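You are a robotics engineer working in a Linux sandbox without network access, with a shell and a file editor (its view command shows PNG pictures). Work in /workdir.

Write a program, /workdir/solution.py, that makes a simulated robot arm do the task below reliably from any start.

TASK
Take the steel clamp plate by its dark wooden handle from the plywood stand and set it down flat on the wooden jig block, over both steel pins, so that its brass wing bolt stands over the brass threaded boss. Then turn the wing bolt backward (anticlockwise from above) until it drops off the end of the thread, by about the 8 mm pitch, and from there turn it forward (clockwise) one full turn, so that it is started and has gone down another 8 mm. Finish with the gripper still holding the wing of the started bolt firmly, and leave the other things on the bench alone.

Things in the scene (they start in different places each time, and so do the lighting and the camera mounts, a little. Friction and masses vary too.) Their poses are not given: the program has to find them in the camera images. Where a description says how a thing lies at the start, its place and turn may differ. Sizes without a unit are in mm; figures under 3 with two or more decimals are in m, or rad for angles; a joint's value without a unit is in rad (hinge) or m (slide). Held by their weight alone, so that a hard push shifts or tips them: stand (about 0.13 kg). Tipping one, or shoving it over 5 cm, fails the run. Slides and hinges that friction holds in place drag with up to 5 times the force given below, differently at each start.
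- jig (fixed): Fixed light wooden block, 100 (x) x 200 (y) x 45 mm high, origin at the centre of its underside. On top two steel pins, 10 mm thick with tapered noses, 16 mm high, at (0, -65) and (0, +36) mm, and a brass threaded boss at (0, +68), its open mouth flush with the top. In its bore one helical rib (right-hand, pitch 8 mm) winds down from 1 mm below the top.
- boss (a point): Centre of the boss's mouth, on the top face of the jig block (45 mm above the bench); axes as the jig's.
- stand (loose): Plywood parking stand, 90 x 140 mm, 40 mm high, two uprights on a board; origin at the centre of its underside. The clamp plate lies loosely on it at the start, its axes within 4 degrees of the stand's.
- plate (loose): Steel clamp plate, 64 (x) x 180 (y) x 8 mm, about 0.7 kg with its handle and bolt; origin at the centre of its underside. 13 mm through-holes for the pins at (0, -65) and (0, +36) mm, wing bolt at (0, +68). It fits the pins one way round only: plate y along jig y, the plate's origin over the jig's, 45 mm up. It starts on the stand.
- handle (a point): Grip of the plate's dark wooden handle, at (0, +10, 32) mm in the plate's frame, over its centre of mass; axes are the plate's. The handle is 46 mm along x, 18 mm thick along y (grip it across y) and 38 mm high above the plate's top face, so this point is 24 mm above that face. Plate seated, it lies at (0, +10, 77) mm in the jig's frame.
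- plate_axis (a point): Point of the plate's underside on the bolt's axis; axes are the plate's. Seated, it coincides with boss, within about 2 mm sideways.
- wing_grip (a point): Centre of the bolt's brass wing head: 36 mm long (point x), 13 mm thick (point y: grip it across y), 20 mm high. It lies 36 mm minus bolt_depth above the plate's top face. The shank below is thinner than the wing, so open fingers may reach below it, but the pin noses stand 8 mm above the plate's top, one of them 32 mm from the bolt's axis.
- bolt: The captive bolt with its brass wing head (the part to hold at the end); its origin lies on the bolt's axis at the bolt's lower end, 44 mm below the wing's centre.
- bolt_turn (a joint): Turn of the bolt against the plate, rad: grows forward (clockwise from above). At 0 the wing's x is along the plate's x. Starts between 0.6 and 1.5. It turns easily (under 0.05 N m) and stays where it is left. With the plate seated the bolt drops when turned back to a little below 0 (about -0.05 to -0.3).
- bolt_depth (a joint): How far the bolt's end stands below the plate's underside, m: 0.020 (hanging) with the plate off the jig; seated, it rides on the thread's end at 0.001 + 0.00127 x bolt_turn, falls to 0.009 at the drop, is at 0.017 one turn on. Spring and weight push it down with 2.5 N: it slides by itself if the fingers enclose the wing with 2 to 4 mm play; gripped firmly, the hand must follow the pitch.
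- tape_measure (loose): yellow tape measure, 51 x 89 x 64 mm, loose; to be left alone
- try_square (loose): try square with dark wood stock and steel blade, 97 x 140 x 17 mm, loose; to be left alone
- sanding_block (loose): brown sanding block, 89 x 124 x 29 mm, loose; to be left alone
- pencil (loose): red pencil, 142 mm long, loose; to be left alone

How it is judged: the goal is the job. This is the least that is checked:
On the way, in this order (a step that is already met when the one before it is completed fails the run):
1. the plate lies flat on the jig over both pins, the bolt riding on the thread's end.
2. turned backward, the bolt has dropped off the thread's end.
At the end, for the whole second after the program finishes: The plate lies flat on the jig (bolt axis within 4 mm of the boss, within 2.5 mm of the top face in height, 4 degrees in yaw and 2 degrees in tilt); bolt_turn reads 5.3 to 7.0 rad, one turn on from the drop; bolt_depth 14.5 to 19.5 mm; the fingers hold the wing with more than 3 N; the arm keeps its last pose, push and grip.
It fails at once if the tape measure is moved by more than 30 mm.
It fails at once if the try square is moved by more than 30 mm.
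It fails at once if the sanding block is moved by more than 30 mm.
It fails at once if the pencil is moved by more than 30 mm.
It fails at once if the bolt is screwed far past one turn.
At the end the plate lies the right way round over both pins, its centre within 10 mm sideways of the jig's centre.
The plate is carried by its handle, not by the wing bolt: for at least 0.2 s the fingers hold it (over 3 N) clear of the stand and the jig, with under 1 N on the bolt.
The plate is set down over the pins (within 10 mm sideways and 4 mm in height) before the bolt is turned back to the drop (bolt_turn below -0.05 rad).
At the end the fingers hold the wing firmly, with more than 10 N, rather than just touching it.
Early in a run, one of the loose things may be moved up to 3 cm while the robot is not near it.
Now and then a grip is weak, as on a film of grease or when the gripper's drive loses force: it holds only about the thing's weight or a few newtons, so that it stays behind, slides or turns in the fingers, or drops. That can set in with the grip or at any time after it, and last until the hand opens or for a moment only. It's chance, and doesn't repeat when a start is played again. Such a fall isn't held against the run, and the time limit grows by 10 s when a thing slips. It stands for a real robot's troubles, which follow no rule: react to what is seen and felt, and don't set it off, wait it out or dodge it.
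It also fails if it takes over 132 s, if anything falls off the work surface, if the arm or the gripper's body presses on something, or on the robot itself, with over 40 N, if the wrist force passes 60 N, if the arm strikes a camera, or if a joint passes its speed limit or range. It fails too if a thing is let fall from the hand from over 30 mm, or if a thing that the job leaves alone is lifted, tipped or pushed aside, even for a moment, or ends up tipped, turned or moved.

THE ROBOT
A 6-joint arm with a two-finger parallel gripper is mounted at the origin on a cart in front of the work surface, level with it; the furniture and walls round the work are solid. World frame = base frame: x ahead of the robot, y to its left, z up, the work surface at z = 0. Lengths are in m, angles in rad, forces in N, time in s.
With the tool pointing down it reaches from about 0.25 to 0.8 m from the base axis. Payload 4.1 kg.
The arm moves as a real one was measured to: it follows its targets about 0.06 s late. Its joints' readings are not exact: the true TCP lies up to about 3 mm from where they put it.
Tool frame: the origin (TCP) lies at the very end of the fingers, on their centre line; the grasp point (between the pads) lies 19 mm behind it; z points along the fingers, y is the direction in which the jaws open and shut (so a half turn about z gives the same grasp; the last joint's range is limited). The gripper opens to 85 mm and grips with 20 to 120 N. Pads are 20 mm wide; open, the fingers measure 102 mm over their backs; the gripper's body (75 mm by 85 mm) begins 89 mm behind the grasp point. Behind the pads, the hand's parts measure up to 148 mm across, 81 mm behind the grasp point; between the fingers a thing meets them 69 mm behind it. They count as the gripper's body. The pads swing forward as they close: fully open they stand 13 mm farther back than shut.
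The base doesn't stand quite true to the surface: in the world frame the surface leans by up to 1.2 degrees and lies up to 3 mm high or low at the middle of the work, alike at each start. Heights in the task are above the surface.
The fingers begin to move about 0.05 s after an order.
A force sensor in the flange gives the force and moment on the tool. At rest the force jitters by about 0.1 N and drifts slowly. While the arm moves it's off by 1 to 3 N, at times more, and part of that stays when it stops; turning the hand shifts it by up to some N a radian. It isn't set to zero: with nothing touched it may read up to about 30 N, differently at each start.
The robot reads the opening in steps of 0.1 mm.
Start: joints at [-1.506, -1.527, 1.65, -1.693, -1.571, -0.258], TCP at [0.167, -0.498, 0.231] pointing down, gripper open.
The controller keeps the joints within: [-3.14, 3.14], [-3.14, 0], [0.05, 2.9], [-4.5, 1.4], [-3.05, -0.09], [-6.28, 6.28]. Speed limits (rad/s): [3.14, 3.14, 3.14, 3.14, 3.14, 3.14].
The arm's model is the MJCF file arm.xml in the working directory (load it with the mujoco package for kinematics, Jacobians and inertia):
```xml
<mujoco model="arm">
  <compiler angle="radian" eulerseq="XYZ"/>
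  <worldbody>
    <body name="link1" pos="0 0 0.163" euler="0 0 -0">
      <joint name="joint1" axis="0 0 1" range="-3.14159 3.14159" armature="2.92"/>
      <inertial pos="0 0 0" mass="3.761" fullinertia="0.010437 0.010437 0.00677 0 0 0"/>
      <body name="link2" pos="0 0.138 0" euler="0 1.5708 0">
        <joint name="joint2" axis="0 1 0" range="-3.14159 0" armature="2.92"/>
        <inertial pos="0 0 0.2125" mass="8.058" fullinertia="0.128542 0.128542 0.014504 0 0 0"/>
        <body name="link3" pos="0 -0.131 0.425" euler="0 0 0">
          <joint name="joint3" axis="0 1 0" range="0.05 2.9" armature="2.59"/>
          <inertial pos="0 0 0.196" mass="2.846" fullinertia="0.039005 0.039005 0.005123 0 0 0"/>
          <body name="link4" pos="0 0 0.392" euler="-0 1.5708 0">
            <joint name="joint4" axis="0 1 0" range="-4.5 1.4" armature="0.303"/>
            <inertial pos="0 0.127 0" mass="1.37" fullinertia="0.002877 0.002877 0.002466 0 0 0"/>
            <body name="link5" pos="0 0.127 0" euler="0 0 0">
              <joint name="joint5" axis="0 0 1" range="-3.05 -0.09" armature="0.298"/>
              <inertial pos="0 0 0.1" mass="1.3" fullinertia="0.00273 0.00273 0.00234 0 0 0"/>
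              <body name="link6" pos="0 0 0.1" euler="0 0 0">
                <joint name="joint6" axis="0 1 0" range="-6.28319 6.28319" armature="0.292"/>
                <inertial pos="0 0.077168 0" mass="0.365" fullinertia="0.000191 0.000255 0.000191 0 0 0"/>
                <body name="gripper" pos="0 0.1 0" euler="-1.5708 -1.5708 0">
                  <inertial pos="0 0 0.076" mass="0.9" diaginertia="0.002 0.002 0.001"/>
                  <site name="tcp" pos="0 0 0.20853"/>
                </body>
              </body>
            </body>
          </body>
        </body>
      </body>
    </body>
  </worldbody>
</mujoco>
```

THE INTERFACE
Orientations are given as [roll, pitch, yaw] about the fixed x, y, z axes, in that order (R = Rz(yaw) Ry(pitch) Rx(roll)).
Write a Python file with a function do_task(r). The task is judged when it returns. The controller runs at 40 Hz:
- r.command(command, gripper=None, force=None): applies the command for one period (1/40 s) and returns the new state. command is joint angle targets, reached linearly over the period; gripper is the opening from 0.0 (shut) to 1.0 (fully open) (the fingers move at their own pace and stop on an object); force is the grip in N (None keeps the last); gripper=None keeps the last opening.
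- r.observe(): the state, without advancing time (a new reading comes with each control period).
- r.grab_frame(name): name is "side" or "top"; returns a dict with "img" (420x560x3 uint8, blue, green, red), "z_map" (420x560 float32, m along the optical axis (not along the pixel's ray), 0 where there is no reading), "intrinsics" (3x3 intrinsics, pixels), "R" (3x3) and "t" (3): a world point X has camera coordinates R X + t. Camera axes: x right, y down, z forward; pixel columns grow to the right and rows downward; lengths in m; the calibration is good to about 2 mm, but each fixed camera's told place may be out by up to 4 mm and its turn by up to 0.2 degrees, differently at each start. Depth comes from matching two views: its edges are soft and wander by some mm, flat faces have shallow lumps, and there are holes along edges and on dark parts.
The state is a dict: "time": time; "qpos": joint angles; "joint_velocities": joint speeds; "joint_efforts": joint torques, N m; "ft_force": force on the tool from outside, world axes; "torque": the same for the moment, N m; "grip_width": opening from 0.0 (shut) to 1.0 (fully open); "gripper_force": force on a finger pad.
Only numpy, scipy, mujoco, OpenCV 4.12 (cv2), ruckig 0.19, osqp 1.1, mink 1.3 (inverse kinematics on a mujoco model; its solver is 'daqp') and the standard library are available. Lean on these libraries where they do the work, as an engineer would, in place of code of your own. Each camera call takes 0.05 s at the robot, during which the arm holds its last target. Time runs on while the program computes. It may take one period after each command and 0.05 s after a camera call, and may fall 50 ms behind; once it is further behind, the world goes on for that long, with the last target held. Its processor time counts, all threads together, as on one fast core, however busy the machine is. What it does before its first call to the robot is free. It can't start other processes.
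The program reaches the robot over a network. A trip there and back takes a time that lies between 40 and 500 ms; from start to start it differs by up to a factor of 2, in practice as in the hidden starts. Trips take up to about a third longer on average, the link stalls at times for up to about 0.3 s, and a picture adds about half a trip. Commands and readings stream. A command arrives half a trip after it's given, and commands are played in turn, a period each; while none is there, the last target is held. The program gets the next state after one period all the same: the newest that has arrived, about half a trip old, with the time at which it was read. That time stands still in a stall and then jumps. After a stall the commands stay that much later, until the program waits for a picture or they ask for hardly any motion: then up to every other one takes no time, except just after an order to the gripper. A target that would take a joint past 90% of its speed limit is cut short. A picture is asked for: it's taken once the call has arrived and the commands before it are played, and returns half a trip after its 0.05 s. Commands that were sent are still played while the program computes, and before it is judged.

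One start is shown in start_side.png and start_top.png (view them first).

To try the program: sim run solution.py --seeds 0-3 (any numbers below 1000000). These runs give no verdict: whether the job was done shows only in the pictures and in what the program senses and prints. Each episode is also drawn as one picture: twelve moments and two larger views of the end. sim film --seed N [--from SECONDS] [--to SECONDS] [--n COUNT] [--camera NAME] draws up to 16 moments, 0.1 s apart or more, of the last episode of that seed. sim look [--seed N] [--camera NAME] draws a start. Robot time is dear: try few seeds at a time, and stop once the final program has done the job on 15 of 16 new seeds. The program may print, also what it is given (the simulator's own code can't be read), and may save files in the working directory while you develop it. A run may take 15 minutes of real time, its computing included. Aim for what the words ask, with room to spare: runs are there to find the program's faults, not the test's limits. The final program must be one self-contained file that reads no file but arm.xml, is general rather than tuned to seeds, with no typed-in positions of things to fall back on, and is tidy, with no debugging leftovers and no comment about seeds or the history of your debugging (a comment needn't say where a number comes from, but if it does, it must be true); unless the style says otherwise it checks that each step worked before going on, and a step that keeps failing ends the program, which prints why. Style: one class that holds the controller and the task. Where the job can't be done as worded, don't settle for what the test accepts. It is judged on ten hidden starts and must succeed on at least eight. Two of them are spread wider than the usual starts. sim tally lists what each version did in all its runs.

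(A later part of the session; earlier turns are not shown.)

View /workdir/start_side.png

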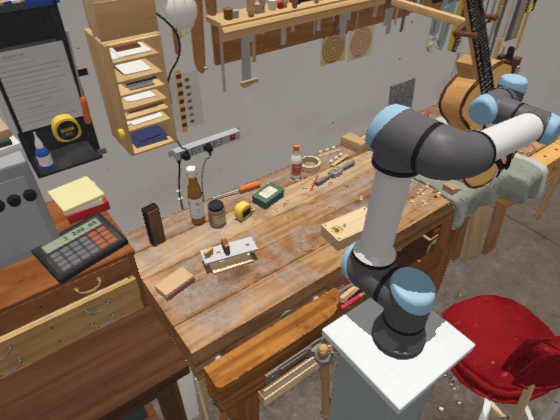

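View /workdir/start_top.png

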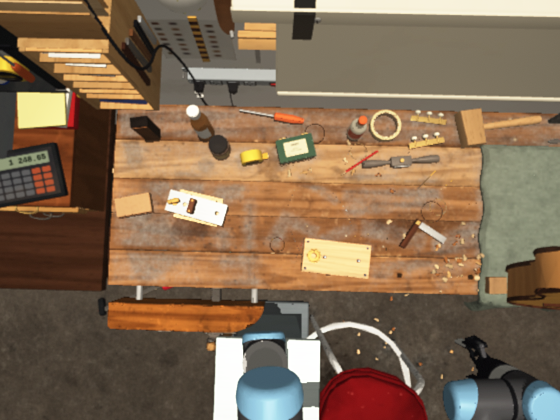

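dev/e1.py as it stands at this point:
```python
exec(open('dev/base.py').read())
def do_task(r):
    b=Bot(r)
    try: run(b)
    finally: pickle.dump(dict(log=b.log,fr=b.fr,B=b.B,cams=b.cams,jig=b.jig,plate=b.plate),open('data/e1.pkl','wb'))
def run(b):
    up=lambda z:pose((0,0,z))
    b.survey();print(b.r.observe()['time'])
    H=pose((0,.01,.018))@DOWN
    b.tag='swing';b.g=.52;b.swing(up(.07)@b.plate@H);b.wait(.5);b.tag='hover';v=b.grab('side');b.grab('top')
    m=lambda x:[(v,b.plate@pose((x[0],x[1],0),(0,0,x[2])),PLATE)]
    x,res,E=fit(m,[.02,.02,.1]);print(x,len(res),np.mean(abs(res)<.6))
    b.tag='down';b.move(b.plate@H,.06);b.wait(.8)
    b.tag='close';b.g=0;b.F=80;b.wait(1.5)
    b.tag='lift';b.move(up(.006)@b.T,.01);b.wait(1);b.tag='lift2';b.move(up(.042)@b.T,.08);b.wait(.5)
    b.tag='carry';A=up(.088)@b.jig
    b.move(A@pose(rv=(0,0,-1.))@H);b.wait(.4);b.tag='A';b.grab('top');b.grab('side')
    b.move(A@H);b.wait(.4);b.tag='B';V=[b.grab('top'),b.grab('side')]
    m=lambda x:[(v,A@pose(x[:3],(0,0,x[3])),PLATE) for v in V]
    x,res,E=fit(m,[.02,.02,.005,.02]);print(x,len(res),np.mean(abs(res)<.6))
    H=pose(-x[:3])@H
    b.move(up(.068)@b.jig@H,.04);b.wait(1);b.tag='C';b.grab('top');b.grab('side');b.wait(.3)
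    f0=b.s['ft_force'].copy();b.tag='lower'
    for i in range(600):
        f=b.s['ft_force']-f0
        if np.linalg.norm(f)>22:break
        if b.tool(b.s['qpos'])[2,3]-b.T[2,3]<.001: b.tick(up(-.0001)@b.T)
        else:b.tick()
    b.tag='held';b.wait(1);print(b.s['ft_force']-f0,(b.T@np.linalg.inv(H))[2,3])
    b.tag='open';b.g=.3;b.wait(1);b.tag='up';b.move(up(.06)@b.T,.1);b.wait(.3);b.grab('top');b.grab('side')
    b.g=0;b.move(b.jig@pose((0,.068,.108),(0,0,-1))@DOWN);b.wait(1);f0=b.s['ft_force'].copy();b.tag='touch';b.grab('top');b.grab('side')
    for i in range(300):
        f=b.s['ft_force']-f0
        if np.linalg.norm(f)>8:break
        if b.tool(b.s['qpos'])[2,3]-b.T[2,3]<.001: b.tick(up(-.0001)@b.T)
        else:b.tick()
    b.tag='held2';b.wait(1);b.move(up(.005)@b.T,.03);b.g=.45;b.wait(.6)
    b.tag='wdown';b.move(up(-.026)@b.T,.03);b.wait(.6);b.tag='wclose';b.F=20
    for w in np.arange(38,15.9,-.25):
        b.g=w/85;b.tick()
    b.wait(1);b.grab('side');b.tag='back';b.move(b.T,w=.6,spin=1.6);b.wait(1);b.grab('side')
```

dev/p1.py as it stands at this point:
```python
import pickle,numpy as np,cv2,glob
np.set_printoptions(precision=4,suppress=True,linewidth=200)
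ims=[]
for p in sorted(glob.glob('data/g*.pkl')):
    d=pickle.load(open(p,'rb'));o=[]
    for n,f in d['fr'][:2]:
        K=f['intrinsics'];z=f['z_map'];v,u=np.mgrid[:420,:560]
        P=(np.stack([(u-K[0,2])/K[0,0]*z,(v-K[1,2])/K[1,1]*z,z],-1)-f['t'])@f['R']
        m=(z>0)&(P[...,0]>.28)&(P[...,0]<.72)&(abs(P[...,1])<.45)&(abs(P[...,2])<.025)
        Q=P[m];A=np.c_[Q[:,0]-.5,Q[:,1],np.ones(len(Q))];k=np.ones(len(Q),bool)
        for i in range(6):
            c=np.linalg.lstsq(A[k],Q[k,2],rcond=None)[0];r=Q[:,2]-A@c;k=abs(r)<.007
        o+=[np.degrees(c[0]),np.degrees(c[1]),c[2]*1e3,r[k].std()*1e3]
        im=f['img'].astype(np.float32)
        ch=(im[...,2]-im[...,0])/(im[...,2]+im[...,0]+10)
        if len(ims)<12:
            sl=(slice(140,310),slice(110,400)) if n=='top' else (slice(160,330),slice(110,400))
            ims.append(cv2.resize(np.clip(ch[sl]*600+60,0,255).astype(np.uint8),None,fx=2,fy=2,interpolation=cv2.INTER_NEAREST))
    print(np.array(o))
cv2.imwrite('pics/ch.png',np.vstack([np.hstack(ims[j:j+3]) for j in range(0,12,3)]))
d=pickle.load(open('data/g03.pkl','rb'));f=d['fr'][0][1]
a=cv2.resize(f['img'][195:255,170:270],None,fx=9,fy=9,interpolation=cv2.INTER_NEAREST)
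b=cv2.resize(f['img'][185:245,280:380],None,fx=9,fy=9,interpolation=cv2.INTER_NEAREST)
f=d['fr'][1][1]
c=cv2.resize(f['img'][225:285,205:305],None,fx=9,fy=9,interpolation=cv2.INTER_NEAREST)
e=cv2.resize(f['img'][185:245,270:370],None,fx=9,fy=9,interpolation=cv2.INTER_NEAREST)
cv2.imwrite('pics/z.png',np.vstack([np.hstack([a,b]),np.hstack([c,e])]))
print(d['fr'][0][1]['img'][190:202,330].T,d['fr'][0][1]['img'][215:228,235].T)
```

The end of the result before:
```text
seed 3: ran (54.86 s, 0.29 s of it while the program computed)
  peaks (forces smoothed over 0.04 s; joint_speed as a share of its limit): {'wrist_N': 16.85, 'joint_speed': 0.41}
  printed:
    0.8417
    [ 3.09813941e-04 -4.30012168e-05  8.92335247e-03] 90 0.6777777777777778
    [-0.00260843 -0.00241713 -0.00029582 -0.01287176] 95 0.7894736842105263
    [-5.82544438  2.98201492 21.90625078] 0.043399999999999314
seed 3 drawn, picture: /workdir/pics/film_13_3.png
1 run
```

```bash
cd /workdir; python3 -c "import matplotlib; print(matplotlib.__version__)"; cat > dev/a1.py <<'E'
exec(open('dev/base.py').read())
np.set_printoptions(precision=2,suppress=True,linewidth=220)
d=pickle.load(open('data/e1.pkl','rb'))
class R: 
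    def observe(s): return d['log'][0][3]
b=Bot(R());b.B=d['B'];last=None;f0=d['log'][0][3]['ft_force'];t0=d['log'][0][3]['torque'];Ji=np.linalg.inv(d['jig'])
for i,(tag,q,g,s) in enumerate(d['log']):
    if tag!=last or i%(4 if tag in('close','touch','wclose','held','held2','lift') else 12)==0:
        c=Ji@b.tool(q);m=Ji@b.tool(s['qpos'])
        print(tag,'%.2f'%s['time'],c[:3,3]*1e3,(m-c)[:3,3]*1e3,s['ft_force']-f0,(s['torque']-t0)*100,'%.1f %.1f %.1f'%(g*85,s['grip_width']*85,s['gripper_force']))
    last=tag
ims=[]
for tag,n,f,q in d['fr'][2:]:
    v=mkview(f,d['cams'][n]);p=b.tool(q)[:3,3].copy();p[2]=.08;u,w=project(v,p)[0].astype(int)
    im=cv2.resize(f['img'][w-50:w+40,u-55:u+55],None,fx=4,fy=4,interpolation=cv2.INTER_NEAREST);cv2.putText(im,tag+n,(5,20),0,.7,(0,255,0),2);ims.append(im)
while len(ims)%4: ims.append(ims[0]*0)
cv2.imwrite('pics/z.png',np.vstack([np.hstack(ims[j:j+4]) for j in range(0,len(ims),4)]))
E
python3 dev/a1.py
```

View /workdir/pics/z.png

View /workdir/pics/film_13_3.png

```text
swing 0.88 [-400.03 -229.32  220.48] [-0.02 -0.    0.  ] [0. 0. 0.] [0. 0. 0.] 44.2 85.0 0.0
swing 1.13 [-363.61 -219.8   215.82] [-36.44  -9.53   4.65] [-0.2   0.1   0.29] [ 0.49  0.28 -0.09] 44.2 85.0 0.0
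swing 1.48 [-232.61 -159.42  198.4 ] [-138.89  -62.77   18.4 ] [-0.96 -1.04 -1.48] [-7.9  19.61  0.14] 44.2 44.7 0.0
swing 1.79 [-94.21 -29.95 176.31] [-149.43 -136.49   23.55] [ 0.41 -3.33  0.42] [-16.09   1.03  -0.55] 44.2 44.2 0.0
swing 2.09 [ -9.43 142.51 154.5 ] [ -92.77 -183.06   23.26] [-0.94 -1.53  0.29] [-6.75 -9.   -2.05] 44.2 44.2 0.0
swing 2.36 [ 10.46 311.28 135.35] [ -30.45 -202.13   23.02] [ 0.57  0.4  -1.48] [ -2.68 -12.56  -1.84] 44.2 44.2 0.0
swing 2.69 [  4.03 374.96 128.13] [  6.68 -72.37   8.21] [ 0.51  1.13 -2.58] [27.34 -4.45 -3.98] 44.2 44.2 0.0
swing 2.97 [  3.85 376.09 128.  ] [ 1.05 -6.79  0.79] [-0.73 -0.06 -1.72] [14.25  0.74 -3.5 ] 44.2 44.2 0.0
swing 3.23 [  3.85 376.09 128.  ] [-0.02  0.07 -0.  ] [-1.35 -0.91 -0.77] [ 3.64 -0.74 -3.72] 44.2 44.2 0.0
down 4.12 [  3.85 376.09 128.  ] [-0.  0. -0.] [-1.39 -0.61 -0.59] [ 3.99 -0.55 -4.2 ] 44.2 44.2 0.0
down 4.42 [  3.85 376.09 124.31] [-0.    0.    3.69] [-1.42 -0.47 -0.45] [ 3.77 -0.29 -3.38] 44.2 44.2 0.0
down 4.70 [  3.85 376.09 109.  ] [ 0.06 -0.03 16.66] [-1.62  0.28  0.57] [ 4.52 -0.18 -3.35] 44.2 44.2 0.0
down 5.02 [  3.85 376.09  91.  ] [ 0.02 -0.   19.78] [-0.95 -0.13 -0.65] [ 4.94  0.14 -3.07] 44.2 44.2 0.0
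down 5.32 [  3.85 376.09  73.01] [ 0.   -0.   19.73] [-0.91 -0.75  0.65] [ 4.91 -1.33 -3.15] 44.2 44.2 0.0
down 5.60 [  3.85 376.09  59.86] [ 0.   -0.   15.88] [-1.11 -0.22 -0.41] [ 4.51 -0.1  -2.81] 44.2 44.2 0.0
down 5.89 [  3.85 376.09  58.  ] [-0.04 -0.    3.27] [-1.83  0.84 -0.78] [ 5.51  0.14 -3.53] 44.2 44.2 0.0
down 6.19 [  3.85 376.09  58.  ] [-0.02 -0.   -0.03] [-0.98  0.89  0.11] [ 5.8  -0.74 -2.99] 44.2 44.2 0.0
down 6.44 [  3.85 376.09  58.  ] [ 0.   -0.01  0.  ] [-1.21  0.84 -0.1 ] [ 5.79 -0.98 -2.73] 44.2 44.2 0.0
close 6.67 [  3.85 376.09  58.  ] [0. 0. 0.] [-1.04  0.56  0.3 ] [ 5.57 -0.58 -2.71] 0.0 44.2 0.0
close 6.69 [  3.85 376.09  58.  ] [0. 0. 0.] [-1.57  0.83 -0.22] [ 5.25 -0.58 -4.19] 0.0 44.2 0.0
close 6.82 [  3.85 376.09  58.  ] [0. 0. 0.] [-1.32  0.53  0.31] [ 4.71 -1.33 -2.62] 0.0 44.2 0.0
close 6.92 [  3.85 376.09  58.  ] [-0.  0.  0.] [-1.26  0.73 -0.06] [ 6.07 -0.   -2.75] 0.0 44.2 0.0
close 7.02 [  3.85 376.09  58.  ] [0. 0. 0.] [-1.44  0.82  0.03] [ 5.61 -0.92 -2.87] 0.0 38.3 0.0
close 7.05 [  3.85 376.09  58.  ] [0. 0. 0.] [-1.26  0.91  0.18] [ 5.91 -2.22 -3.29] 0.0 33.4 0.0
close 7.22 [  3.85 376.09  58.  ] [0.34 0.06 0.55] [-2.43  1.21  7.56] [16.93 52.99 -5.91] 0.0 13.7 80.7
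close 7.29 [  3.85 376.09  58.  ] [0.34 0.06 0.55] [-2.96  0.8   7.17] [21.13 51.51 -4.47] 0.0 13.7 80.7
close 7.41 [  3.85 376.09  58.  ] [0.34 0.06 0.55] [-2.46  1.26  7.16] [21.67 50.92 -4.59] 0.0 13.7 80.8
close 7.50 [  3.85 376.09  58.  ] [0.34 0.06 0.55] [-2.47  1.03  7.41] [21.38 50.6  -5.01] 0.0 13.7 80.8
close 7.60 [  3.85 376.09  58.  ] [0.34 0.06 0.55] [-2.68  0.98  7.55] [22.51 50.76 -4.52] 0.0 13.7 80.8
close 7.72 [  3.85 376.09  58.  ] [0.34 0.06 0.55] [-2.79  0.93  7.36] [21.17 50.68 -3.51] 0.0 13.7 80.8
close 7.83 [  3.85 376.09  58.  ] [0.34 0.06 0.55] [-2.69  1.1   7.49] [21.88 50.97 -4.37] 0.0 13.7 80.8
close 7.92 [  3.85 376.09  58.  ] [0.34 0.06 0.55] [-2.7   0.89  7.25] [21.7  50.73 -4.44] 0.0 13.7 80.8
close 8.01 [  3.85 376.09  58.  ] [0.34 0.06 0.55] [-2.55  0.78  7.26] [21.45 50.35 -3.48] 0.0 13.7 80.8
close 8.10 [  3.85 376.09  58.  ] [0.34 0.06 0.55] [-2.37  1.    7.12] [20.99 50.93 -4.37] 0.0 13.7 80.8
lift 8.18 [  3.85 376.09  58.  ] [0.34 0.06 0.55] [-2.5   1.07  7.17] [21.97 50.58 -4.49] 0.0 13.7 80.8
lift 8.20 [  3.85 376.09  58.  ] [0.34 0.06 0.54] [-2.33  1.18  7.32] [22.08 50.09 -3.83] 0.0 13.7 80.8
lift 8.32 [  3.85 376.09  58.08] [0.34 0.06 0.46] [-2.82  0.68  7.16] [21.82 50.8  -4.33] 0.0 13.7 80.8
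lift 8.37 [  3.85 376.09  58.38] [0.34 0.06 0.17] [-2.7   0.76  7.28] [21.71 51.1  -4.44] 0.0 13.7 80.8
lift 8.47 [  3.85 376.09  58.92] [ 0.34  0.06 -0.37] [-2.55  0.82  7.39] [22.89 50.31 -4.14] 0.0 13.7 80.8
lift 8.60 [  3.85 376.09  59.71] [ 0.33  0.06 -1.13] [-1.42  1.09  5.07] [23.14 16.88 -3.84] 0.0 13.7 80.5
lift 8.69 [  3.85 376.09  60.67] [ 0.29  0.06 -2.04] [0.62 1.17 0.19] [ 25.28 -44.83  -1.52] 0.0 13.7 80.0
lift 8.79 [  3.85 376.09  61.66] [-0.08  0.04 -2.97] [-0.45  0.76 -4.93] [ 15.14 -21.69  -5.53] 0.0 13.7 79.4
lift 8.91 [  3.85 376.09  62.58] [-0.51  0.05 -3.49] [-1.6   0.27 -7.97] [ 4.71 -1.33 -2.58] 0.0 13.7 79.1
lift 8.99 [  3.85 376.09  63.29] [-0.51  0.05 -3.45] [-0.78  0.36 -7.82] [ 4.63 -4.13 -2.76] 0.0 13.7 79.1
lift 9.12 [  3.85 376.09  63.75] [-0.51  0.05 -2.74] [-0.98  0.02 -8.21] [ 3.93 -2.93 -3.13] 0.0 13.7 79.1
lift 9.20 [  3.85 376.09  63.96] [-0.5   0.05 -2.18] [-1.68 -0.14 -8.24] [ 3.12 -2.78 -3.86] 0.0 13.7 79.1
lift 9.31 [  3.85 376.09  64.  ] [-0.49  0.03 -1.44] [-2.12 -0.02 -7.77] [ 3.09 -2.56 -3.4 ] 0.0 13.7 79.2
lift 9.39 [  3.85 376.09  64.  ] [-0.49  0.03 -1.  ] [-2.07 -0.14 -8.36] [ 4.23 -2.23 -3.84] 0.0 13.7 79.2
lift 9.48 [  3.85 376.09  64.  ] [-0.48  0.03 -0.72] [-2.11 -0.19 -7.64] [ 4.16 -2.5  -3.59] 0.0 13.7 79.1
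lift 9.54 [  3.85 376.09  64.  ] [-0.48  0.03 -0.64] [-1.95 -0.06 -8.2 ] [ 4.12 -0.89 -3.5 ] 0.0 13.7 79.1
lift 9.72 [  3.85 376.09  64.  ] [-0.5   0.03 -0.62] [-1.64  0.02 -7.73] [ 4.1  -2.46 -3.31] 0.0 13.7 79.1
lift 9.80 [  3.85 376.09  64.  ] [-0.5   0.03 -0.62] [-1.72 -0.25 -7.97] [ 4.24 -3.34 -2.59] 0.0 13.7 79.1
lift 9.85 [  3.85 376.09  64.  ] [-0.5   0.04 -0.62] [-1.68  0.16 -7.83] [ 4.65 -2.8  -3.53] 0.0 13.7 79.1
lift 9.97 [  3.85 376.09  64.  ] [-0.5   0.04 -0.62] [-1.89  0.23 -8.05] [ 4.1  -2.91 -3.13] 0.0 13.7 79.1
lift 10.12 [  3.85 376.09  64.  ] [-0.5   0.03 -0.62] [-1.57 -0.08 -7.88] [ 4.07 -2.73 -2.78] 0.0 13.7 79.2
lift 10.22 [  3.85 376.09  64.  ] [-0.5   0.03 -0.62] [-1.76 -0.15 -7.85] [ 3.03 -2.99 -3.47] 0.0 13.7 79.1
lift 10.32 [  3.85 376.09  64.  ] [-0.5   0.03 -0.62] [-2.12  0.19 -7.97] [ 3.55 -2.44 -3.69] 0.0 13.7 79.1
lift2 10.38 [  3.85 376.09  64.  ] [-0.5   0.04 -0.62] [-1.7  -0.33 -7.89] [ 4.05 -2.73 -3.35] 0.0 13.7 79.1
lift2 10.43 [  3.85 376.09  64.08] [-0.5   0.03 -0.7 ] [-1.78 -0.31 -7.82] [ 3.71 -2.67 -2.88] 0.0 13.7 79.1
lift2 10.71 [  3.85 376.09  72.74] [-0.51  0.03 -9.35] [-1.83 -0.09 -7.53] [ 3.78 -1.8  -2.91] 0.0 13.7 79.1
lift2 11.01 [  3.85 376.09  94.23] [ -0.58   0.04 -24.64] [-0.6   0.08 -8.79] [ 4.21 -4.2  -2.69] 0.0 13.7 79.1
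lift2 11.31 [  3.85 376.09 105.63] [ -0.46   0.03 -15.25] [-1.16 -0.05 -8.78] [ 3.64 -2.84 -3.34] 0.0 13.7 79.2
lift2 11.60 [  3.85 376.09 106.  ] [-0.38  0.03 -1.68] [-1.75 -0.39 -7.86] [ 3.67 -2.57 -2.58] 0.0 13.7 79.2
lift2 11.92 [  3.85 376.09 106.  ] [-0.46  0.03 -0.64] [-1.53 -0.13 -8.28] [ 4.3  -2.06 -4.11] 0.0 13.7 79.2
carry 11.96 [  3.85 376.08 106.  ] [-0.47  0.04 -0.64] [-1.81  0.04 -8.39] [ 3.61 -3.28 -3.23] 0.0 13.7 79.2
carry 12.18 [  3.97 366.32 106.  ] [-0.59  9.79 -0.64] [-2.03 -0.21 -8.15] [ 3.75 -2.66 -3.79] 0.0 13.7 79.2
carry 12.50 [  4.57 317.76 106.  ] [-1.14 53.63 -0.64] [-1.29  1.17 -7.72] [25.71 -0.16 -3.81] 0.0 13.7 79.2
carry 12.78 [  5.31 257.76 106.  ] [-1.41 77.41 -0.63] [-1.19  0.99 -7.83] [14.98 -1.74 -1.97] 0.0 13.7 79.2
carry 13.12 [  6.05 197.77 106.  ] [-1.26 67.59 -0.62] [-2.12 -0.75 -6.79] [ 3.01 -2.53 -2.59] 0.0 13.7 79.2
carry 13.43 [  6.79 137.77 106.  ] [-1.25 67.65 -0.62] [-2.03 -0.49 -6.13] [ 2.66 -2.24 -2.01] 0.0 13.7 79.2
carry 13.72 [  7.52  77.77 106.  ] [-1.27 71.04 -0.68] [-2.12 -0.1  -8.81] [ 3.1  -1.9  -1.59] 0.0 13.7 79.2
carry 13.99 [  8.2   23.13 106.  ] [-1.26 72.37 -0.66] [-1.85  0.41 -7.2 ] [ 3.56 -1.94 -1.02] 0.0 13.7 79.2
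carry 14.28 [  8.41   5.45 106.  ] [-0.78 32.77 -0.7 ] [ 0.07 -0.3  -7.73] [-12.42  -3.3   -0.6 ] 0.0 13.7 79.2
carry 14.61 [  8.41   5.4  106.  ] [-0.43  0.94 -0.78] [-1.08 -0.46 -7.83] [-12.2   -2.76  -1.14] 0.0 13.7 79.2
A 15.76 [  8.41   5.4  106.  ] [-0.36  0.29 -0.73] [-1.26  0.13 -8.21] [ 3.32 -1.37 -0.5 ] 0.0 13.7 79.2
A 15.89 [  8.33   5.45 106.  ] [-0.28  0.25 -0.73] [-1.19  0.07 -8.06] [ 3.54 -0.75 -0.73] 0.0 13.7 79.2
A 16.16 [  6.69   6.34 106.  ] [ 1.33 -0.63 -0.73] [-1.33  0.44 -8.32] [ 1.63 -1.71 -1.59] 0.0 13.7 79.2
A 16.51 [  3.7    7.98 106.  ] [ 2.74 -1.4  -0.73] [-1.65 -0.4  -7.33] [ 0.82 -3.14 -1.3 ] 0.0 13.7 79.1
A 16.80 [  0.93   9.49 106.  ] [ 2.62 -1.34 -0.73] [-0.35  0.21 -9.01] [ 2.03 -2.97 -1.59] 0.0 13.7 79.1
A 17.08 [  0.  10. 106.] [ 0.84 -0.35 -0.71] [-0.69  0.47 -6.62] [ 1.82 -2.67 -3.11] 0.0 13.7 79.1
A 17.38 [ -0.  10. 106.] [-0.34  0.29 -0.71] [-1.99 -0.23 -7.43] [ 3.33 -1.66 -3.93] 0.0 13.7 79.1
B 18.46 [  0.  10. 106.] [-0.36  0.29 -0.71] [-1.66  0.33 -7.44] [ 1.85 -3.01 -3.6 ] 0.0 13.7 79.1
B 18.57 [  0.04  10.04 105.67] [-0.4   0.26 -0.38] [-1.73  0.25 -7.27] [ 3.21 -2.11 -4.2 ] 0.0 13.7 79.1
B 18.88 [ 0.88 10.82 99.32] [-1.19 -0.49  5.76] [-1.71  0.31 -7.13] [ 2.87 -2.4  -4.52] 0.0 13.7 79.1
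B 19.18 [ 2.21 12.04 89.33] [-1.81 -1.1  10.53] [-1.61 -0.86 -7.08] [-0.22 -2.81 -5.34] 0.0 13.7 79.1
B 19.47 [ 2.61 12.42 86.3 ] [-1.05 -0.29  4.27] [-1.4  -0.05 -7.83] [ 3.1  -3.53 -3.77] 0.0 13.7 79.1
B 19.75 [ 2.61 12.42 86.3 ] [-0.42  0.32 -0.61] [-1.4  -0.01 -6.98] [ 2.52 -3.92 -4.38] 0.0 13.7 79.1
B 20.07 [ 2.61 12.42 86.3 ] [-0.37  0.31 -0.71] [-1.34  0.53 -7.06] [ 2.96 -3.18 -4.31] 0.0 13.7 79.1
B 20.38 [ 2.61 12.42 86.3 ] [-0.37  0.3  -0.71] [-1.55  0.27 -6.98] [ 2.16 -3.77 -4.94] 0.0 13.7 79.1
C 21.38 [ 2.61 12.42 86.3 ] [-0.37  0.3  -0.71] [-1.11  0.02 -7.1 ] [ 2.44 -4.22 -4.69] 0.0 13.7 79.1
C 21.54 [ 2.61 12.42 86.3 ] [-0.38  0.3  -0.71] [-1.68 -0.04 -7.26] [ 3.35 -3.22 -3.66] 0.0 13.7 79.1
lower 21.72 [ 2.61 12.42 86.2 ] [-0.37  0.3  -0.61] [-1.31 -0.07 -6.69] [ 2.76 -3.85 -4.27] 0.0 13.7 79.1
lower 21.83 [ 2.61 12.42 85.7 ] [-0.37  0.31 -0.11] [-1.51 -0.13 -6.66] [ 2.76 -3.08 -3.48] 0.0 13.7 79.1
lower 22.08 [ 2.61 12.42 84.5 ] [-0.38  0.31  0.71] [-1.44 -0.13 -7.47] [ 3.41 -1.88 -3.9 ] 0.0 13.7 79.1
lower 22.43 [ 2.61 12.42 83.3 ] [-0.38  0.3   0.58] [-1.67  0.21 -7.08] [ 1.9  -2.51 -4.31] 0.0 13.7 79.1
lower 22.74 [ 2.61 12.42 82.1 ] [-0.38  0.3   0.54] [-0.89 -0.04 -6.68] [ 1.81 -3.12 -3.47] 0.0 13.7 79.1
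lower 23.03 [ 2.61 12.42 80.9 ] [-0.38  0.31  0.57] [-1.07 -0.24 -6.95] [ 3.33 -4.73 -4.96] 0.0 13.7 79.1
lower 23.33 [ 2.61 12.42 79.7 ] [-0.32  0.24  0.73] [-1.15 -0.11 -4.72] [12.97 14.44 -1.81] 0.0 13.7 79.4
lower 23.63 [ 2.61 12.42 78.5 ] [-0.32  0.24  0.77] [-1.48 -0.07 -4.93] [14.17 14.93 -1.37] 0.0 13.7 79.4
lower 23.88 [ 2.61 12.42 77.4 ] [-0.32  0.24  0.9 ] [-2.3   0.24 -4.54] [14.52 16.3  -1.84] 0.0 13.7 79.4
lower 24.24 [ 2.61 12.42 76.2 ] [-0.32  0.24  0.72] [-2.36  0.57 -4.4 ] [16.28 16.61 -1.72] 0.0 13.7 79.4
lower 24.48 [ 2.61 12.42 75.1 ] [-0.32  0.25  0.91] [-2.24  0.2  -4.9 ] [16.44 16.62 -1.59] 0.0 13.7 79.4
lower 24.84 [ 2.61 12.42 73.9 ] [-0.32  0.25  0.64] [-2.19  0.31 -5.14] [17.07 17.43 -2.25] 0.0 13.7 79.4
lower 25.14 [ 2.61 12.42 72.7 ] [-0.31  0.26  0.64] [-2.41  0.35 -4.53] [19.33 17.3  -0.49] 0.0 13.7 79.4
lower 25.43 [ 2.61 12.42 71.5 ] [-0.32  0.25  0.75] [-2.17  0.4  -4.33] [18.7  16.7  -1.79] 0.0 13.7 79.4
lower 25.72 [ 2.61 12.42 70.3 ] [-0.31  0.26  0.82] [-1.9  -0.3  -4.38] [19.47 16.92 -1.66] 0.0 13.7 79.4
lower 26.03 [ 2.61 12.42 69.1 ] [-0.31  0.26  0.77] [-2.36 -0.11 -4.74] [19.34 15.05 -2.02] 0.0 13.7 79.4
lower 26.33 [ 2.61 12.42 67.9 ] [-0.31  0.27  0.82] [-2.11  0.13 -4.88] [21.36 16.63 -1.45] 0.0 13.7 79.4
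lower 26.61 [ 2.61 12.42 66.8 ] [-0.3   0.25  0.93] [-1.98  0.21 -4.7 ] [20.73 14.74 -1.36] 0.0 13.7 79.4
lower 26.91 [ 2.61 12.42 65.6 ] [-0.3   0.26  0.93] [-1.67 -0.2  -4.18] [22.57 14.98 -1.75] 0.0 13.7 79.4
lower 27.24 [ 2.61 12.42 64.6 ] [-0.3   0.26  0.6 ] [-1.95 -0.16 -4.68] [22.58 15.24 -2.12] 0.0 13.7 79.4
lower 27.48 [ 2.61 12.42 63.5 ] [-0.3   0.26  0.94] [-2.14 -0.26 -4.74] [23.02 15.24 -1.7 ] 0.0 13.7 79.4
lower 27.83 [ 2.61 12.42 62.3 ] [-0.2   0.17  0.9 ] [-2.22 -0.41 -2.98] [12.78 15.36 -4.39] 0.0 13.7 79.7
lower 28.14 [ 2.61 12.42 61.8 ] [ 0.15 -0.14  1.04] [-3.77  0.87  7.76] [39.8  73.68 -5.71] 0.0 13.7 80.8
held 28.36 [ 2.61 12.42 61.7 ] [ 0.23 -0.21  1.07] [-7.37  2.68 14.02] [ 89.15 158.25  -6.95] 0.0 13.7 81.5
held 28.38 [ 2.61 12.42 61.7 ] [ 0.23 -0.21  1.08] [-6.77  2.36 13.53] [ 87.57 156.59  -6.59] 0.0 13.7 81.4
held 28.53 [ 2.61 12.42 61.7 ] [ 0.24 -0.21  1.05] [-7.42  2.83 15.25] [ 99.15 176.01  -7.32] 0.0 13.7 81.6
held 28.62 [ 2.61 12.42 61.7 ] [ 0.24 -0.22  1.06] [-7.51  2.99 14.89] [ 97.77 172.86  -7.03] 0.0 13.7 81.6
held 28.68 [ 2.61 12.42 61.7 ] [ 0.24 -0.22  1.06] [-7.29  2.79 14.95] [ 97.78 171.83  -6.25] 0.0 13.7 81.6
held 28.83 [ 2.61 12.42 61.7 ] [ 0.24 -0.22  1.06] [-7.27  2.91 14.71] [ 96.45 171.8   -6.78] 0.0 13.7 81.6
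held 28.88 [ 2.61 12.42 61.7 ] [ 0.24 -0.22  1.06] [-7.36  2.69 14.94] [ 97.82 172.    -6.85] 0.0 13.7 81.6
held 29.04 [ 2.61 12.42 61.7 ] [ 0.24 -0.22  1.06] [-7.42  2.96 15.23] [ 97.48 172.4   -7.38] 0.0 13.7 81.6
held 29.10 [ 2.61 12.42 61.7 ] [ 0.24 -0.21  1.06] [-7.25  2.94 14.9 ] [ 97.23 171.71  -7.02] 0.0 13.7 81.6
held 29.22 [ 2.61 12.42 61.7 ] [ 0.24 -0.22  1.06] [-7.18  2.77 15.  ] [ 96.82 172.39  -7.33] 0.0 13.7 81.6
held 29.33 [ 2.61 12.42 61.7 ] [ 0.24 -0.22  1.06] [-7.19  2.58 14.98] [ 97.33 172.49  -6.73] 0.0 13.7 81.6
open 29.39 [ 2.61 12.42 61.7 ] [ 0.24 -0.22  1.06] [-7.54  2.75 14.94] [ 97.23 171.88  -7.02] 25.5 13.7 81.6
open 29.61 [ 2.61 12.42 61.7 ] [ 0.24 -0.21  1.06] [-7.28  2.92 14.92] [ 96.8  172.07  -7.07] 25.5 13.7 81.6
open 29.91 [ 2.61 12.42 61.7 ] [-0.   -0.    0.01] [-1.42 -0.03  0.13] [ 3.69 -0.01 -3.98] 25.5 25.5 0.0
open 30.19 [ 2.61 12.42 61.7 ] [-0.  0. -0.] [-1.36 -0.11  0.09] [ 4.48 -0.73 -4.76] 25.5 25.5 0.0
up 30.35 [ 2.61 12.42 61.7 ] [-0. -0. -0.] [-1.66 -0.2   0.16] [ 4.17 -0.04 -4.68] 25.5 25.5 0.0
up 30.52 [ 2.61 12.42 62.54] [-0.01 -0.   -0.85] [-1.88  0.01  0.01] [ 4.15 -0.2  -4.38] 25.5 25.5 0.0
up 30.83 [ 2.61 12.42 78.76] [ -0.05   0.05 -16.  ] [-1.88  0.03  0.32] [ 4.02  0.35 -3.53] 25.5 25.5 0.0
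up 31.11 [  2.61  12.42 107.52] [  0.09  -0.06 -32.33] [-0.56 -0.13 -2.02] [ 3.65 -0.58 -3.96] 25.5 25.5 0.0
up 31.43 [  2.61  12.42 121.3 ] [  0.04  -0.02 -17.04] [-1.33 -0.26 -0.09] [ 3.95 -0.18 -4.88] 25.5 25.5 0.0
up 31.72 [  2.61  12.42 121.7 ] [ 0.08 -0.05 -0.98] [-1.1  -0.5  -0.28] [ 4.6  -0.76 -5.43] 25.5 25.5 0.0
up 32.93 [  2.57  13.31 121.48] [ 0.04 -0.89  0.22] [-1.23 -0.11 -0.95] [ 4.87 -0.51 -5.08] 0.0 25.5 0.0
up 33.23 [  2.    25.33 118.51] [  0.56 -11.94   2.93] [-1.12 -0.58 -0.86] [ 1.56 -0.24 -4.23] 0.0 1.2 0.0
up 33.54 [  1.07  45.21 113.62] [  0.94 -20.19   4.95] [-0.84 -1.19  0.66] [ 1.96 -1.2  -2.69] 0.0 0.0 0.0
up 33.83 [  0.24  62.94 109.25] [  0.87 -18.75   4.61] [-1.06  2.43  0.25] [26.77 -0.51 -4.81] 0.0 0.0 0.0
up 34.13 [  0.  68. 108.] [ 0.37 -7.92  1.95] [-0.77 -0.56 -0.39] [ 6.81 -0.7  -0.89] 0.0 0.0 0.0
up 34.42 [ -0.  68. 108.] [ 0.01 -0.15  0.05] [-0.59  0.54 -0.78] [ 6.1  -0.67  0.33] 0.0 0.0 0.0
up 34.74 [ -0.  68. 108.] [ 0. -0.  0.] [-0.32 -0.1  -0.66] [ 4.38 -0.45 -0.56] 0.0 0.0 0.0
up 34.98 [ -0.  68. 108.] [ 0. -0.  0.] [-0.01 -0.05 -0.46] [ 4.95 -0.76 -0.26] 0.0 0.0 0.0
touch 36.08 [ -0.   68.  107.9] [0.  0.  0.1] [-0.26  0.09 -0.61] [ 4.08 -0.97  0.14] 0.0 0.0 0.0
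touch 36.12 [ -0.   68.  107.7] [-0.  -0.   0.3] [-0.57  0.26 -0.78] [ 4.19 -1.79  0.26] 0.0 0.0 0.0
touch 36.20 [ -0.   68.  107.3] [-0.  -0.   0.7] [-0.26  0.39 -0.87] [ 3.64 -1.93 -0.59] 0.0 0.0 0.0
touch 36.29 [ -0.   68.  106.9] [-0.  -0.   1.1] [-0.95 -0.1  -0.48] [ 4.49 -1.03 -0.94] 0.0 0.0 0.0
touch 36.41 [ -0.   68.  106.8] [ 0.   -0.01  0.96] [-0.57  0.11 -0.48] [ 4.95 -0.32  0.5 ] 0.0 0.0 0.0
touch 36.52 [ -0.   68.  106.4] [ 0.   -0.    0.95] [-0.69  0.35 -0.5 ] [ 4.41 -0.91 -0.81] 0.0 0.0 0.0
touch 36.58 [ -0.   68.  106.1] [-0.   -0.01  0.99] [-0.52 -0.01 -0.1 ] [ 3.81 -2.6  -0.43] 0.0 0.0 0.0
touch 36.68 [ -0.   68.  105.8] [-0.01 -0.    1.  ] [-0.4   0.15 -0.4 ] [ 4.25 -1.72 -0.19] 0.0 0.0 0.0
touch 36.74 [ -0.   68.  105.6] [ 0.   -0.01  1.05] [-0.22 -0.24 -0.59] [ 3.44 -1.39 -0.79] 0.0 0.0 0.0
touch 36.92 [ -0.   68.  105.3] [-0.   -0.01  0.76] [-0.99 -0.1  -0.41] [ 3.75 -1.1   0.7 ] 0.0 0.0 0.0
touch 36.95 [ -0.   68.  104.9] [-0.02  0.    1.1 ] [-0.43 -0.04 -0.56] [ 4.15 -0.91 -0.6 ] 0.0 0.0 0.0
touch 36.95 [ -0.   68.  104.9] [-0.02  0.    1.1 ] [-0.43 -0.04 -0.56] [ 4.15 -0.91 -0.6 ] 0.0 0.0 0.0
touch 37.15 [ -0.   68.  104.7] [-0.   -0.01  0.95] [-0.04 -0.16 -0.08] [ 4.1  -1.59  0.05] 0.0 0.0 0.0
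touch 37.27 [  0.   68.  104.5] [-0.    0.    1.09] [-0.38  0.04 -0.16] [ 4.02 -1.77  0.59] 0.0 0.0 0.0
touch 37.40 [ -0.   68.  104.4] [ 0.01 -0.01  0.83] [-0.02  0.04  0.11] [ 4.08 -1.37  0.58] 0.0 0.0 0.0
touch 37.52 [ -0.  68. 104.] [-0.01  0.    0.87] [ 0.23 -0.08  0.1 ] [ 4.36 -1.5   0.4 ] 0.0 0.0 0.0
touch 37.62 [ -0.   68.  103.6] [-0.   -0.    0.96] [ 0.11 -0.24 -0.41] [ 4.06 -1.68 -0.22] 0.0 0.0 0.0
touch 37.69 [ -0.   68.  103.4] [ 0.   -0.    1.03] [-0.25  0.02 -0.29] [ 3.82 -1.46  0.16] 0.0 0.0 0.0
touch 37.79 [ -0.   68.  103.1] [ 0.   -0.01  0.96] [-0.39 -0.04 -0.01] [ 4.   -1.15 -0.45] 0.0 0.0 0.0
touch 37.92 [  0.   68.  102.7] [-0.   -0.01  0.86] [-0.51  0.16 -0.41] [ 4.11 -1.2  -0.44] 0.0 0.0 0.0
touch 38.02 [  0.   68.  102.4] [-0.01  0.    0.98] [-0.6  -0.28  0.05] [ 4.2  -0.96 -0.38] 0.0 0.0 0.0
touch 38.12 [ -0.   68.  102.1] [ 0.01 -0.    0.96] [-0.81  0.27 -0.8 ] [ 4.04 -0.92 -0.11] 0.0 0.0 0.0
touch 38.22 [ -0.   68.  101.7] [-0.   -0.    0.95] [-0.51 -0.61 -0.18] [ 3.06 -1.39 -0.42] 0.0 0.0 0.0
touch 38.30 [ -0.   68.  101.4] [-0.01  0.01  0.98] [-0.35 -0.74  0.22] [ 2.79 -0.81 -0.22] 0.0 0.0 0.0
touch 38.41 [ -0.   68.  101.1] [-0.    0.    1.02] [-0.82 -0.01 -0.15] [ 3.54 -1.01 -0.32] 0.0 0.0 0.0
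touch 38.52 [ -0.  68. 101.] [ 0.01 -0.01  0.96] [-0.48 -0.51  0.26] [ 3.27 -0.88 -0.07] 0.0 0.0 0.0
touch 38.58 [ -0.   68.  100.8] [ 0.   -0.    0.93] [-0.16 -0.58 -0.16] [ 3.25 -1.53 -0.91] 0.0 0.0 0.0
touch 38.73 [ -0.   68.  100.4] [-0.    0.    0.74] [-0.11 -0.54 -0.32] [ 3.41 -1.84 -0.28] 0.0 0.0 0.0
touch 38.79 [ -0.  68. 100.] [-0.01  0.    1.  ] [-0.26 -0.32 -0.15] [ 3.85 -1.48 -0.28] 0.0 0.0 0.0
touch 38.92 [-0.  68.  99.8] [-0.   -0.    0.99] [-0.68 -0.25 -0.32] [ 3.74 -1.21 -0.01] 0.0 0.0 0.0
touch 39.02 [-0.  68.  99.5] [ 0.01 -0.01  0.93] [-0.99 -0.23  0.13] [ 3.71 -1.88 -0.32] 0.0 0.0 0.0
touch 39.11 [-0.  68.  99.1] [-0.   -0.    0.99] [-0.56  0.18  0.45] [ 3.83 -1.74  0.31] 0.0 0.0 0.0
touch 39.22 [-0.  68.  98.9] [ 0.   -0.    0.93] [0.17 0.02 0.07] [ 2.11 -2.09 -0.72] 0.0 0.0 0.0
touch 39.33 [-0.  68.  98.6] [ 0.   -0.    0.92] [-0.03  0.32  0.57] [ 4.38 -2.62  0.14] 0.0 0.0 0.0
touch 39.41 [-0.  68.  98.2] [ 0.   -0.    0.99] [-0.09  0.81  0.2 ] [ 3.56 -1.38  0.47] 0.0 0.0 0.0
touch 39.51 [-0.  68.  97.9] [ 0.01 -0.    0.98] [-0.04  0.42  0.54] [ 4.01 -1.46 -0.67] 0.0 0.0 0.0
touch 39.62 [-0.  68.  97.6] [ 0.   -0.    0.95] [-0.54  0.36  0.86] [ 3.23 -1.78 -0.28] 0.0 0.0 0.0
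touch 39.70 [-0.  68.  97.3] [-0.    0.    0.94] [-0.58  0.41  0.73] [ 4.11 -0.78 -0.31] 0.0 0.0 0.0
touch 39.81 [ 0.  68.  96.9] [-0.   -0.    1.03] [-1.1  -0.04  0.87] [ 4.11 -1.06 -0.1 ] 0.0 0.0 0.0
touch 39.87 [-0.  68.  96.8] [0.01 0.   0.92] [-0.76  0.21  0.42] [ 3.15 -1.86 -0.33] 0.0 0.0 0.0
touch 40.01 [-0.  68.  96.4] [ 0.01 -0.    0.95] [-0.89 -0.04  0.53] [ 3.93 -1.92 -0.83] 0.0 0.0 0.0
touch 40.12 [-0. 68. 96.] [-0.01  0.01  0.92] [-1.01 -0.36  0.1 ] [ 3.75 -0.78 -0.38] 0.0 0.0 0.0
touch 40.20 [-0.  68.  95.8] [-0.01  0.01  0.99] [-1.19 -0.39  0.56] [ 3.75 -1.52 -0.79] 0.0 0.0 0.0
touch 40.33 [-0.  68.  95.5] [ 0.   -0.    0.89] [-0.92  0.34 -0.18] [ 3.96 -0.09  0.28] 0.0 0.0 0.0
touch 40.41 [-0.  68.  95.1] [ 0.01 -0.01  0.97] [-1.15  0.17  1.89] [ 7.76  4.33 -0.91] 0.0 0.0 0.9
touch 40.52 [-0.  68.  94.9] [ 0.1  -0.06  1.07] [-1.99  0.08  4.17] [23.26 32.11 -1.18] 0.0 0.0 2.1
touch 40.62 [-0.  68.  94.9] [ 0.15 -0.08  0.99] [-3.08  0.6   6.95] [39.79 54.19 -1.64] 0.0 0.0 3.4
held2 40.64 [-0.  68.  94.9] [ 0.17 -0.08  0.95] [-2.93  1.3   8.12] [45.99 63.4  -1.92] 0.0 0.0 4.0
held2 40.72 [-0.  68.  94.9] [ 0.25 -0.11  0.87] [-3.77  1.88 10.99] [64.73 89.85 -3.29] 0.0 0.0 5.5
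held2 40.79 [-0.  68.  94.9] [ 0.28 -0.12  0.84] [-4.16  2.08 11.73] [69.63 99.46 -2.92] 0.0 0.0 5.8
held2 40.88 [-0.  68.  94.9] [ 0.29 -0.13  0.83] [-4.27  2.06 11.77] [ 69.54 101.19  -3.46] 0.0 0.0 5.8
held2 41.02 [-0.  68.  94.9] [ 0.29 -0.13  0.83] [-4.13  2.03 11.61] [ 70.28 100.56  -3.26] 0.0 0.0 5.8
held2 41.10 [-0.  68.  94.9] [ 0.29 -0.13  0.83] [-4.11  1.87 11.67] [69.52 99.97 -3.31] 0.0 0.0 5.8
held2 41.17 [-0.  68.  94.9] [ 0.29 -0.13  0.83] [-4.33  1.98 11.47] [ 69.23 100.54  -3.14] 0.0 0.0 5.8
held2 41.32 [-0.  68.  94.9] [ 0.29 -0.13  0.83] [-4.15  2.38 11.68] [ 69.61 100.03  -2.94] 0.0 0.0 5.8
held2 41.38 [-0.  68.  94.9] [ 0.29 -0.13  0.84] [-4.19  2.01 11.88] [ 69.28 100.29  -3.04] 0.0 0.0 5.8
held2 41.52 [-0.  68.  94.9] [ 0.29 -0.13  0.83] [-4.13  1.89 11.8 ] [ 69.03 100.11  -2.89] 0.0 0.0 5.8
held2 41.62 [-0.  68.  94.9] [ 0.29 -0.13  0.83] [-4.28  2.47 11.52] [69.54 99.87 -3.34] 0.0 0.0 5.8
held2 41.68 [ 0.   68.   94.97] [ 0.29 -0.13  0.76] [-4.46  2.15 11.95] [ 68.46 100.74  -2.89] 0.0 0.0 5.8
held2 41.83 [-0.  68.  95.5] [ 0.29 -0.13  0.23] [-4.2   2.25 11.54] [ 69.49 100.84  -3.18] 0.0 0.0 5.8
held2 41.90 [-0.   68.   96.64] [ 0.29 -0.13 -0.91] [-4.24  1.84 11.61] [ 69.49 100.39  -3.36] 0.0 0.0 5.8
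held2 42.02 [-0.   68.   98.03] [ 0.28 -0.12 -2.28] [-4.11  2.   10.57] [64.28 92.17 -3.35] 0.0 0.0 5.2
held2 42.10 [-0.   68.   99.22] [ 0.17 -0.06 -3.33] [-2.6   0.76  5.66] [36.18 53.46 -2.1 ] 0.0 0.0 2.7
held2 42.22 [-0.  68.  99.8] [-0.    0.02 -3.25] [-1.09 -0.37 -0.91] [ 3.28 -0.45 -0.26] 0.0 0.0 0.0
held2 42.33 [-0.  68.  99.9] [ 0.    0.02 -1.92] [-0.63  0.57 -0.49] [ 4.45 -1.18 -0.51] 0.0 0.0 0.0
held2 42.42 [-0.  68.  99.9] [ 0.02  0.01 -0.72] [-0.21  0.85 -0.95] [ 6.29 -1.14 -0.13] 38.2 0.0 0.0
held2 42.50 [-0.  68.  99.9] [ 0.02 -0.01 -0.19] [-0.82  0.44 -0.81] [ 4.78 -1.56  0.31] 38.2 0.0 0.0
held2 42.55 [-0.  68.  99.9] [ 0.03 -0.01 -0.01] [-0.4   0.16 -0.45] [ 5.18 -1.87  0.11] 38.2 0.0 0.0
held2 42.71 [-0.  68.  99.9] [ 0.   -0.    0.01] [-0.4   0.61 -1.15] [ 4.96 -0.63 -0.16] 38.2 9.6 0.0
held2 42.82 [-0.  68.  99.9] [-0.   -0.01 -0.  ] [-0.33  0.59 -1.01] [ 4.92 -1.8   0.14] 38.2 25.8 0.0
held2 42.92 [-0.  68.  99.9] [ 0. -0.  0.] [-0.6   0.71 -1.25] [ 5.22 -0.82 -0.03] 38.2 38.0 0.0
wdown 42.94 [ 0.  68.  99.9] [ 0. -0.  0.] [-0.69  0.6  -0.84] [ 5.34 -1.05  0.17] 38.2 38.2 0.0
wdown 43.08 [-0.  68.  99.5] [ 0.  -0.   0.4] [-0.39  0.77 -0.9 ] [ 4.61 -1.27  0.63] 38.2 38.2 0.0
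wdown 43.40 [-0.   68.   94.09] [ 0.   -0.    5.73] [-0.69  0.16 -0.7 ] [ 4.82 -1.85  0.24] 38.2 38.2 0.0
wdown 43.72 [-0.   68.   85.15] [ 0.02 -0.04 10.62] [-1.38  0.33 -0.23] [ 4.69 -1.76 -0.06] 38.2 38.2 0.0
wdown 43.99 [-0.   68.   76.82] [ 0.   -0.01 10.95] [-1.52 -0.31  0.18] [ 4.31 -1.56  0.15] 38.2 38.2 0.0
wdown 44.30 [-0.   68.   73.91] [-0.01  0.01  4.77] [ 0.    0.13 -0.09] [ 3.41 -2.25  0.13] 38.2 38.2 0.0
wdown 44.62 [-0.  68.  73.9] [-0.02  0.02  0.1 ] [-1.07  0.21 -0.17] [ 4.73 -0.92 -0.35] 38.2 38.2 0.0
wdown 44.88 [-0.  68.  73.9] [-0.  0. -0.] [-1.33  0.05 -0.42] [ 5.35 -0.83 -0.06] 38.2 38.2 0.0
wclose 45.01 [-0.  68.  73.9] [-0.  0. -0.] [-0.78  0.27 -0.27] [ 4.95 -0.29 -0.61] 38.0 38.2 0.0
wclose 45.07 [-0.  68.  73.9] [0. 0. 0.] [-0.98  0.04 -0.46] [ 4.35 -0.46 -0.24] 37.0 38.2 0.0
wclose 45.14 [-0.  68.  73.9] [0. 0. 0.] [-0.51  0.47 -0.52] [ 4.82 -0.94 -0.92] 36.0 38.2 0.0
wclose 45.31 [-0.  68.  73.9] [-0. -0. -0.] [-0.76  0.17 -0.46] [ 5.17 -1.17  0.56] 35.0 38.2 0.0
wclose 45.41 [-0.  68.  73.9] [-0. -0. -0.] [-0.87  0.14 -0.49] [ 5.2  -1.14 -1.67] 34.0 37.4 0.0
wclose 45.49 [-0.  68.  73.9] [0. 0. 0.] [-0.74  0.24 -0.62] [ 5.64 -0.66 -0.52] 33.0 36.6 0.0
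wclose 45.58 [-0.  68.  73.9] [ 0.  0. -0.] [-0.92  0.07 -0.65] [ 5.25 -0.89 -0.35] 32.0 35.7 0.0
wclose 45.69 [-0.  68.  73.9] [0. 0. 0.] [-0.98  0.4  -0.32] [ 4.52 -0.98 -0.7 ] 31.0 34.6 0.0
wclose 45.81 [-0.  68.  73.9] [-0. -0.  0.] [-0.68  0.55 -0.55] [ 4.18 -1.42 -0.06] 30.0 33.4 0.0
wclose 45.91 [-0.  68.  73.9] [0. 0. 0.] [-0.81  0.45 -0.4 ] [ 5.5  -0.62 -0.32] 29.0 32.4 0.0
wclose 45.98 [-0.  68.  73.9] [ 0.01 -0.    0.  ] [-0.42  0.47 -0.68] [ 4.47 -1.27 -0.91] 28.0 31.6 0.0
wclose 46.10 [-0.  68.  73.9] [ 0. -0.  0.] [-0.75  0.27 -0.43] [ 4.09 -1.02 -0.86] 27.0 30.5 0.0
wclose 46.20 [-0.  68.  73.9] [-0.  0. -0.] [-1.08  0.33 -0.48] [ 4.15 -1.19 -0.4 ] 26.0 29.6 0.0
wclose 46.32 [-0.  68.  73.9] [-0.  0. -0.] [-0.83  0.23 -0.94] [ 4.05 -0.85 -0.13] 25.0 28.4 0.0
wclose 46.38 [-0.  68.  73.9] [0. 0. 0.] [-0.72  0.26 -0.63] [ 4.21 -0.66  0.48] 24.0 27.8 0.0
wclose 46.52 [-0.  68.  73.9] [-0. -0.  0.] [-0.71  0.19 -0.67] [ 4.62 -0.96 -0.03] 23.0 26.3 0.0
wclose 46.58 [-0.  68.  73.9] [0. 0. 0.] [-0.81 -0.2  -0.38] [ 4.44 -1.09 -0.16] 22.0 25.6 0.0
wclose 46.71 [-0.  68.  73.9] [-0.  0. -0.] [-0.82 -0.04 -0.58] [ 4.44 -1.2  -0.17] 21.0 24.4 0.0
wclose 46.83 [-0.  68.  73.9] [-0. -0.  0.] [-0.48  0.14 -0.54] [ 4.87 -1.07 -0.47] 20.0 23.3 0.0
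wclose 46.92 [-0.  68.  73.9] [-0. -0.  0.] [-0.7   0.3  -0.53] [ 4.55 -1.03 -0.52] 19.0 22.3 0.0
wclose 46.99 [-0.  68.  73.9] [-0. -0.  0.] [-0.86  0.07 -0.1 ] [ 4.33 -0.91 -0.46] 18.0 21.6 0.0
wclose 47.09 [-0.  68.  73.9] [-0.  0. -0.] [-0.88  0.41 -0.33] [ 5.12 -0.56 -0.49] 17.0 20.6 0.0
wclose 47.20 [-0.  68.  73.9] [-0.  0. -0.] [-0.53  0.52 -0.95] [ 4.85 -0.96  0.1 ] 16.0 19.6 0.0
wclose 47.30 [-0.  68.  73.9] [0.01 0.   0.  ] [-0.46  0.53 -0.69] [ 12.44 -10.97  -0.28] 16.0 18.5 0.2
wclose 47.39 [-0.  68.  73.9] [0.06 0.06 0.02] [-0.35  0.74 -0.68] [ 23.3  -16.82   1.31] 16.0 17.6 0.4
wclose 47.52 [-0.  68.  73.9] [0.05 0.09 0.  ] [-0.38  0.93 -0.47] [ 24.44 -14.97   1.15] 16.0 16.3 0.4
wclose 47.61 [-0.  68.  73.9] [ 0.03  0.08 -0.02] [-0.76  0.77 -0.66] [21.09 -9.99  0.27] 16.0 16.0 0.3
wclose 47.70 [-0.  68.  73.9] [ 0.03  0.08 -0.02] [-0.43  0.73 -0.48] [21.22 -9.76 -0.02] 16.0 16.0 0.3
wclose 47.77 [-0.  68.  73.9] [ 0.03  0.08 -0.02] [-0.5   0.56 -0.8 ] [20.86 -9.86  0.06] 16.0 16.0 0.3
wclose 47.92 [-0.  68.  73.9] [ 0.03  0.08 -0.02] [-0.75  0.57 -0.81] [ 20.25 -10.39  -0.49] 16.0 16.0 0.3
wclose 48.00 [-0.  68.  73.9] [ 0.03  0.08 -0.02] [-0.45  0.42 -0.47] [20.4  -9.91  0.73] 16.0 16.0 0.3
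wclose 48.12 [-0.  68.  73.9] [ 0.03  0.08 -0.02] [-0.48  0.66 -0.89] [20.45 -9.62  0.53] 16.0 16.0 0.3
wclose 48.23 [-0.  68.  73.9] [ 0.03  0.08 -0.02] [-0.57  0.68 -0.9 ] [20.1  -9.38  0.54] 16.0 16.0 0.3
back 48.67 [-0.  68.  73.9] [ 0.03  0.08 -0.02] [-0.49  0.66 -0.95] [20.79 -9.67  0.11] 16.0 16.0 0.3
back 48.96 [-0.  68.  73.9] [ 0.03  0.08 -0.02] [-0.44  0.43 -0.53] [ 21.05 -10.59   0.16] 16.0 16.0 0.3
back 49.23 [-0.  68.  73.9] [ 0.01  0.01 -0.  ] [-0.4  -0.72 -0.07] [ 2.78 -1.98 -0.61] 16.0 16.0 0.0
back 49.55 [ 0.  68.  73.9] [ 0.04  0.02 -0.  ] [ 0.12  0.44 -0.28] [ 10.5  -21.62  -1.35] 16.0 16.0 0.3
back 49.86 [-0.  68.  73.9] [0.07 0.13 0.06] [-1.48  0.78  1.25] [49.31  1.4  -7.37] 16.0 16.0 2.0
back 50.15 [-0.  68.  73.9] [0.17 0.23 0.12] [-0.59  2.2   1.49] [ 80.01 -12.09  -8.85] 16.0 16.0 2.4
back 50.44 [-0.  68.  73.9] [0.27 0.33 0.25] [-1.21  3.54  4.12] [117.24  -7.21 -11.26] 16.0 16.0 2.9
back 50.73 [-0.  68.  73.9] [0.34 0.46 0.28] [-1.52  4.54  4.86] [150.68 -12.02 -12.47] 16.0 16.0 3.3
back 51.06 [-0.  68.  73.9] [0.43 0.58 0.41] [-1.29  6.42  6.75] [196.86  -1.54 -12.97] 16.0 16.0 3.5
back 51.36 [-0.  68.  73.9] [0.38 0.64 0.3 ] [-1.46  6.21  4.85] [193.01  -8.21 -13.56] 16.0 16.0 3.1
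back 51.62 [-0.  68.  73.9] [-0.06  0.4  -0.18] [-2.52  2.39 -2.41] [64.7   6.14 -8.75] 16.0 16.0 1.0
back 51.94 [ 0.  68.  73.9] [-0.04  0.51 -0.21] [-1.81  2.48 -0.58] [107.59   2.39 -12.64] 16.0 16.0 1.6
back 52.27 [ 0.  68.  73.9] [-0.02  0.49 -0.17] [-1.9   3.36 -0.97] [107.57   4.05 -12.52] 16.0 16.0 1.5
back 52.50 [ 0.  68.  73.9] [-0.03  0.49 -0.18] [-1.97  3.19 -1.2 ] [105.03   4.1  -11.71] 16.0 16.0 1.5
back 52.83 [ 0.  68.  73.9] [-0.03  0.49 -0.18] [-1.75  3.23 -0.89] [105.56   3.84 -12.43] 16.0 16.0 1.5
Traceback (most recent call last):
  File "<string>", line 1, in <module>
    import matplotlib; print(matplotlib.__version__)
    ^^^^^^^^^^^^^^^^^
ModuleNotFoundError: No module named 'matplotlib'
```

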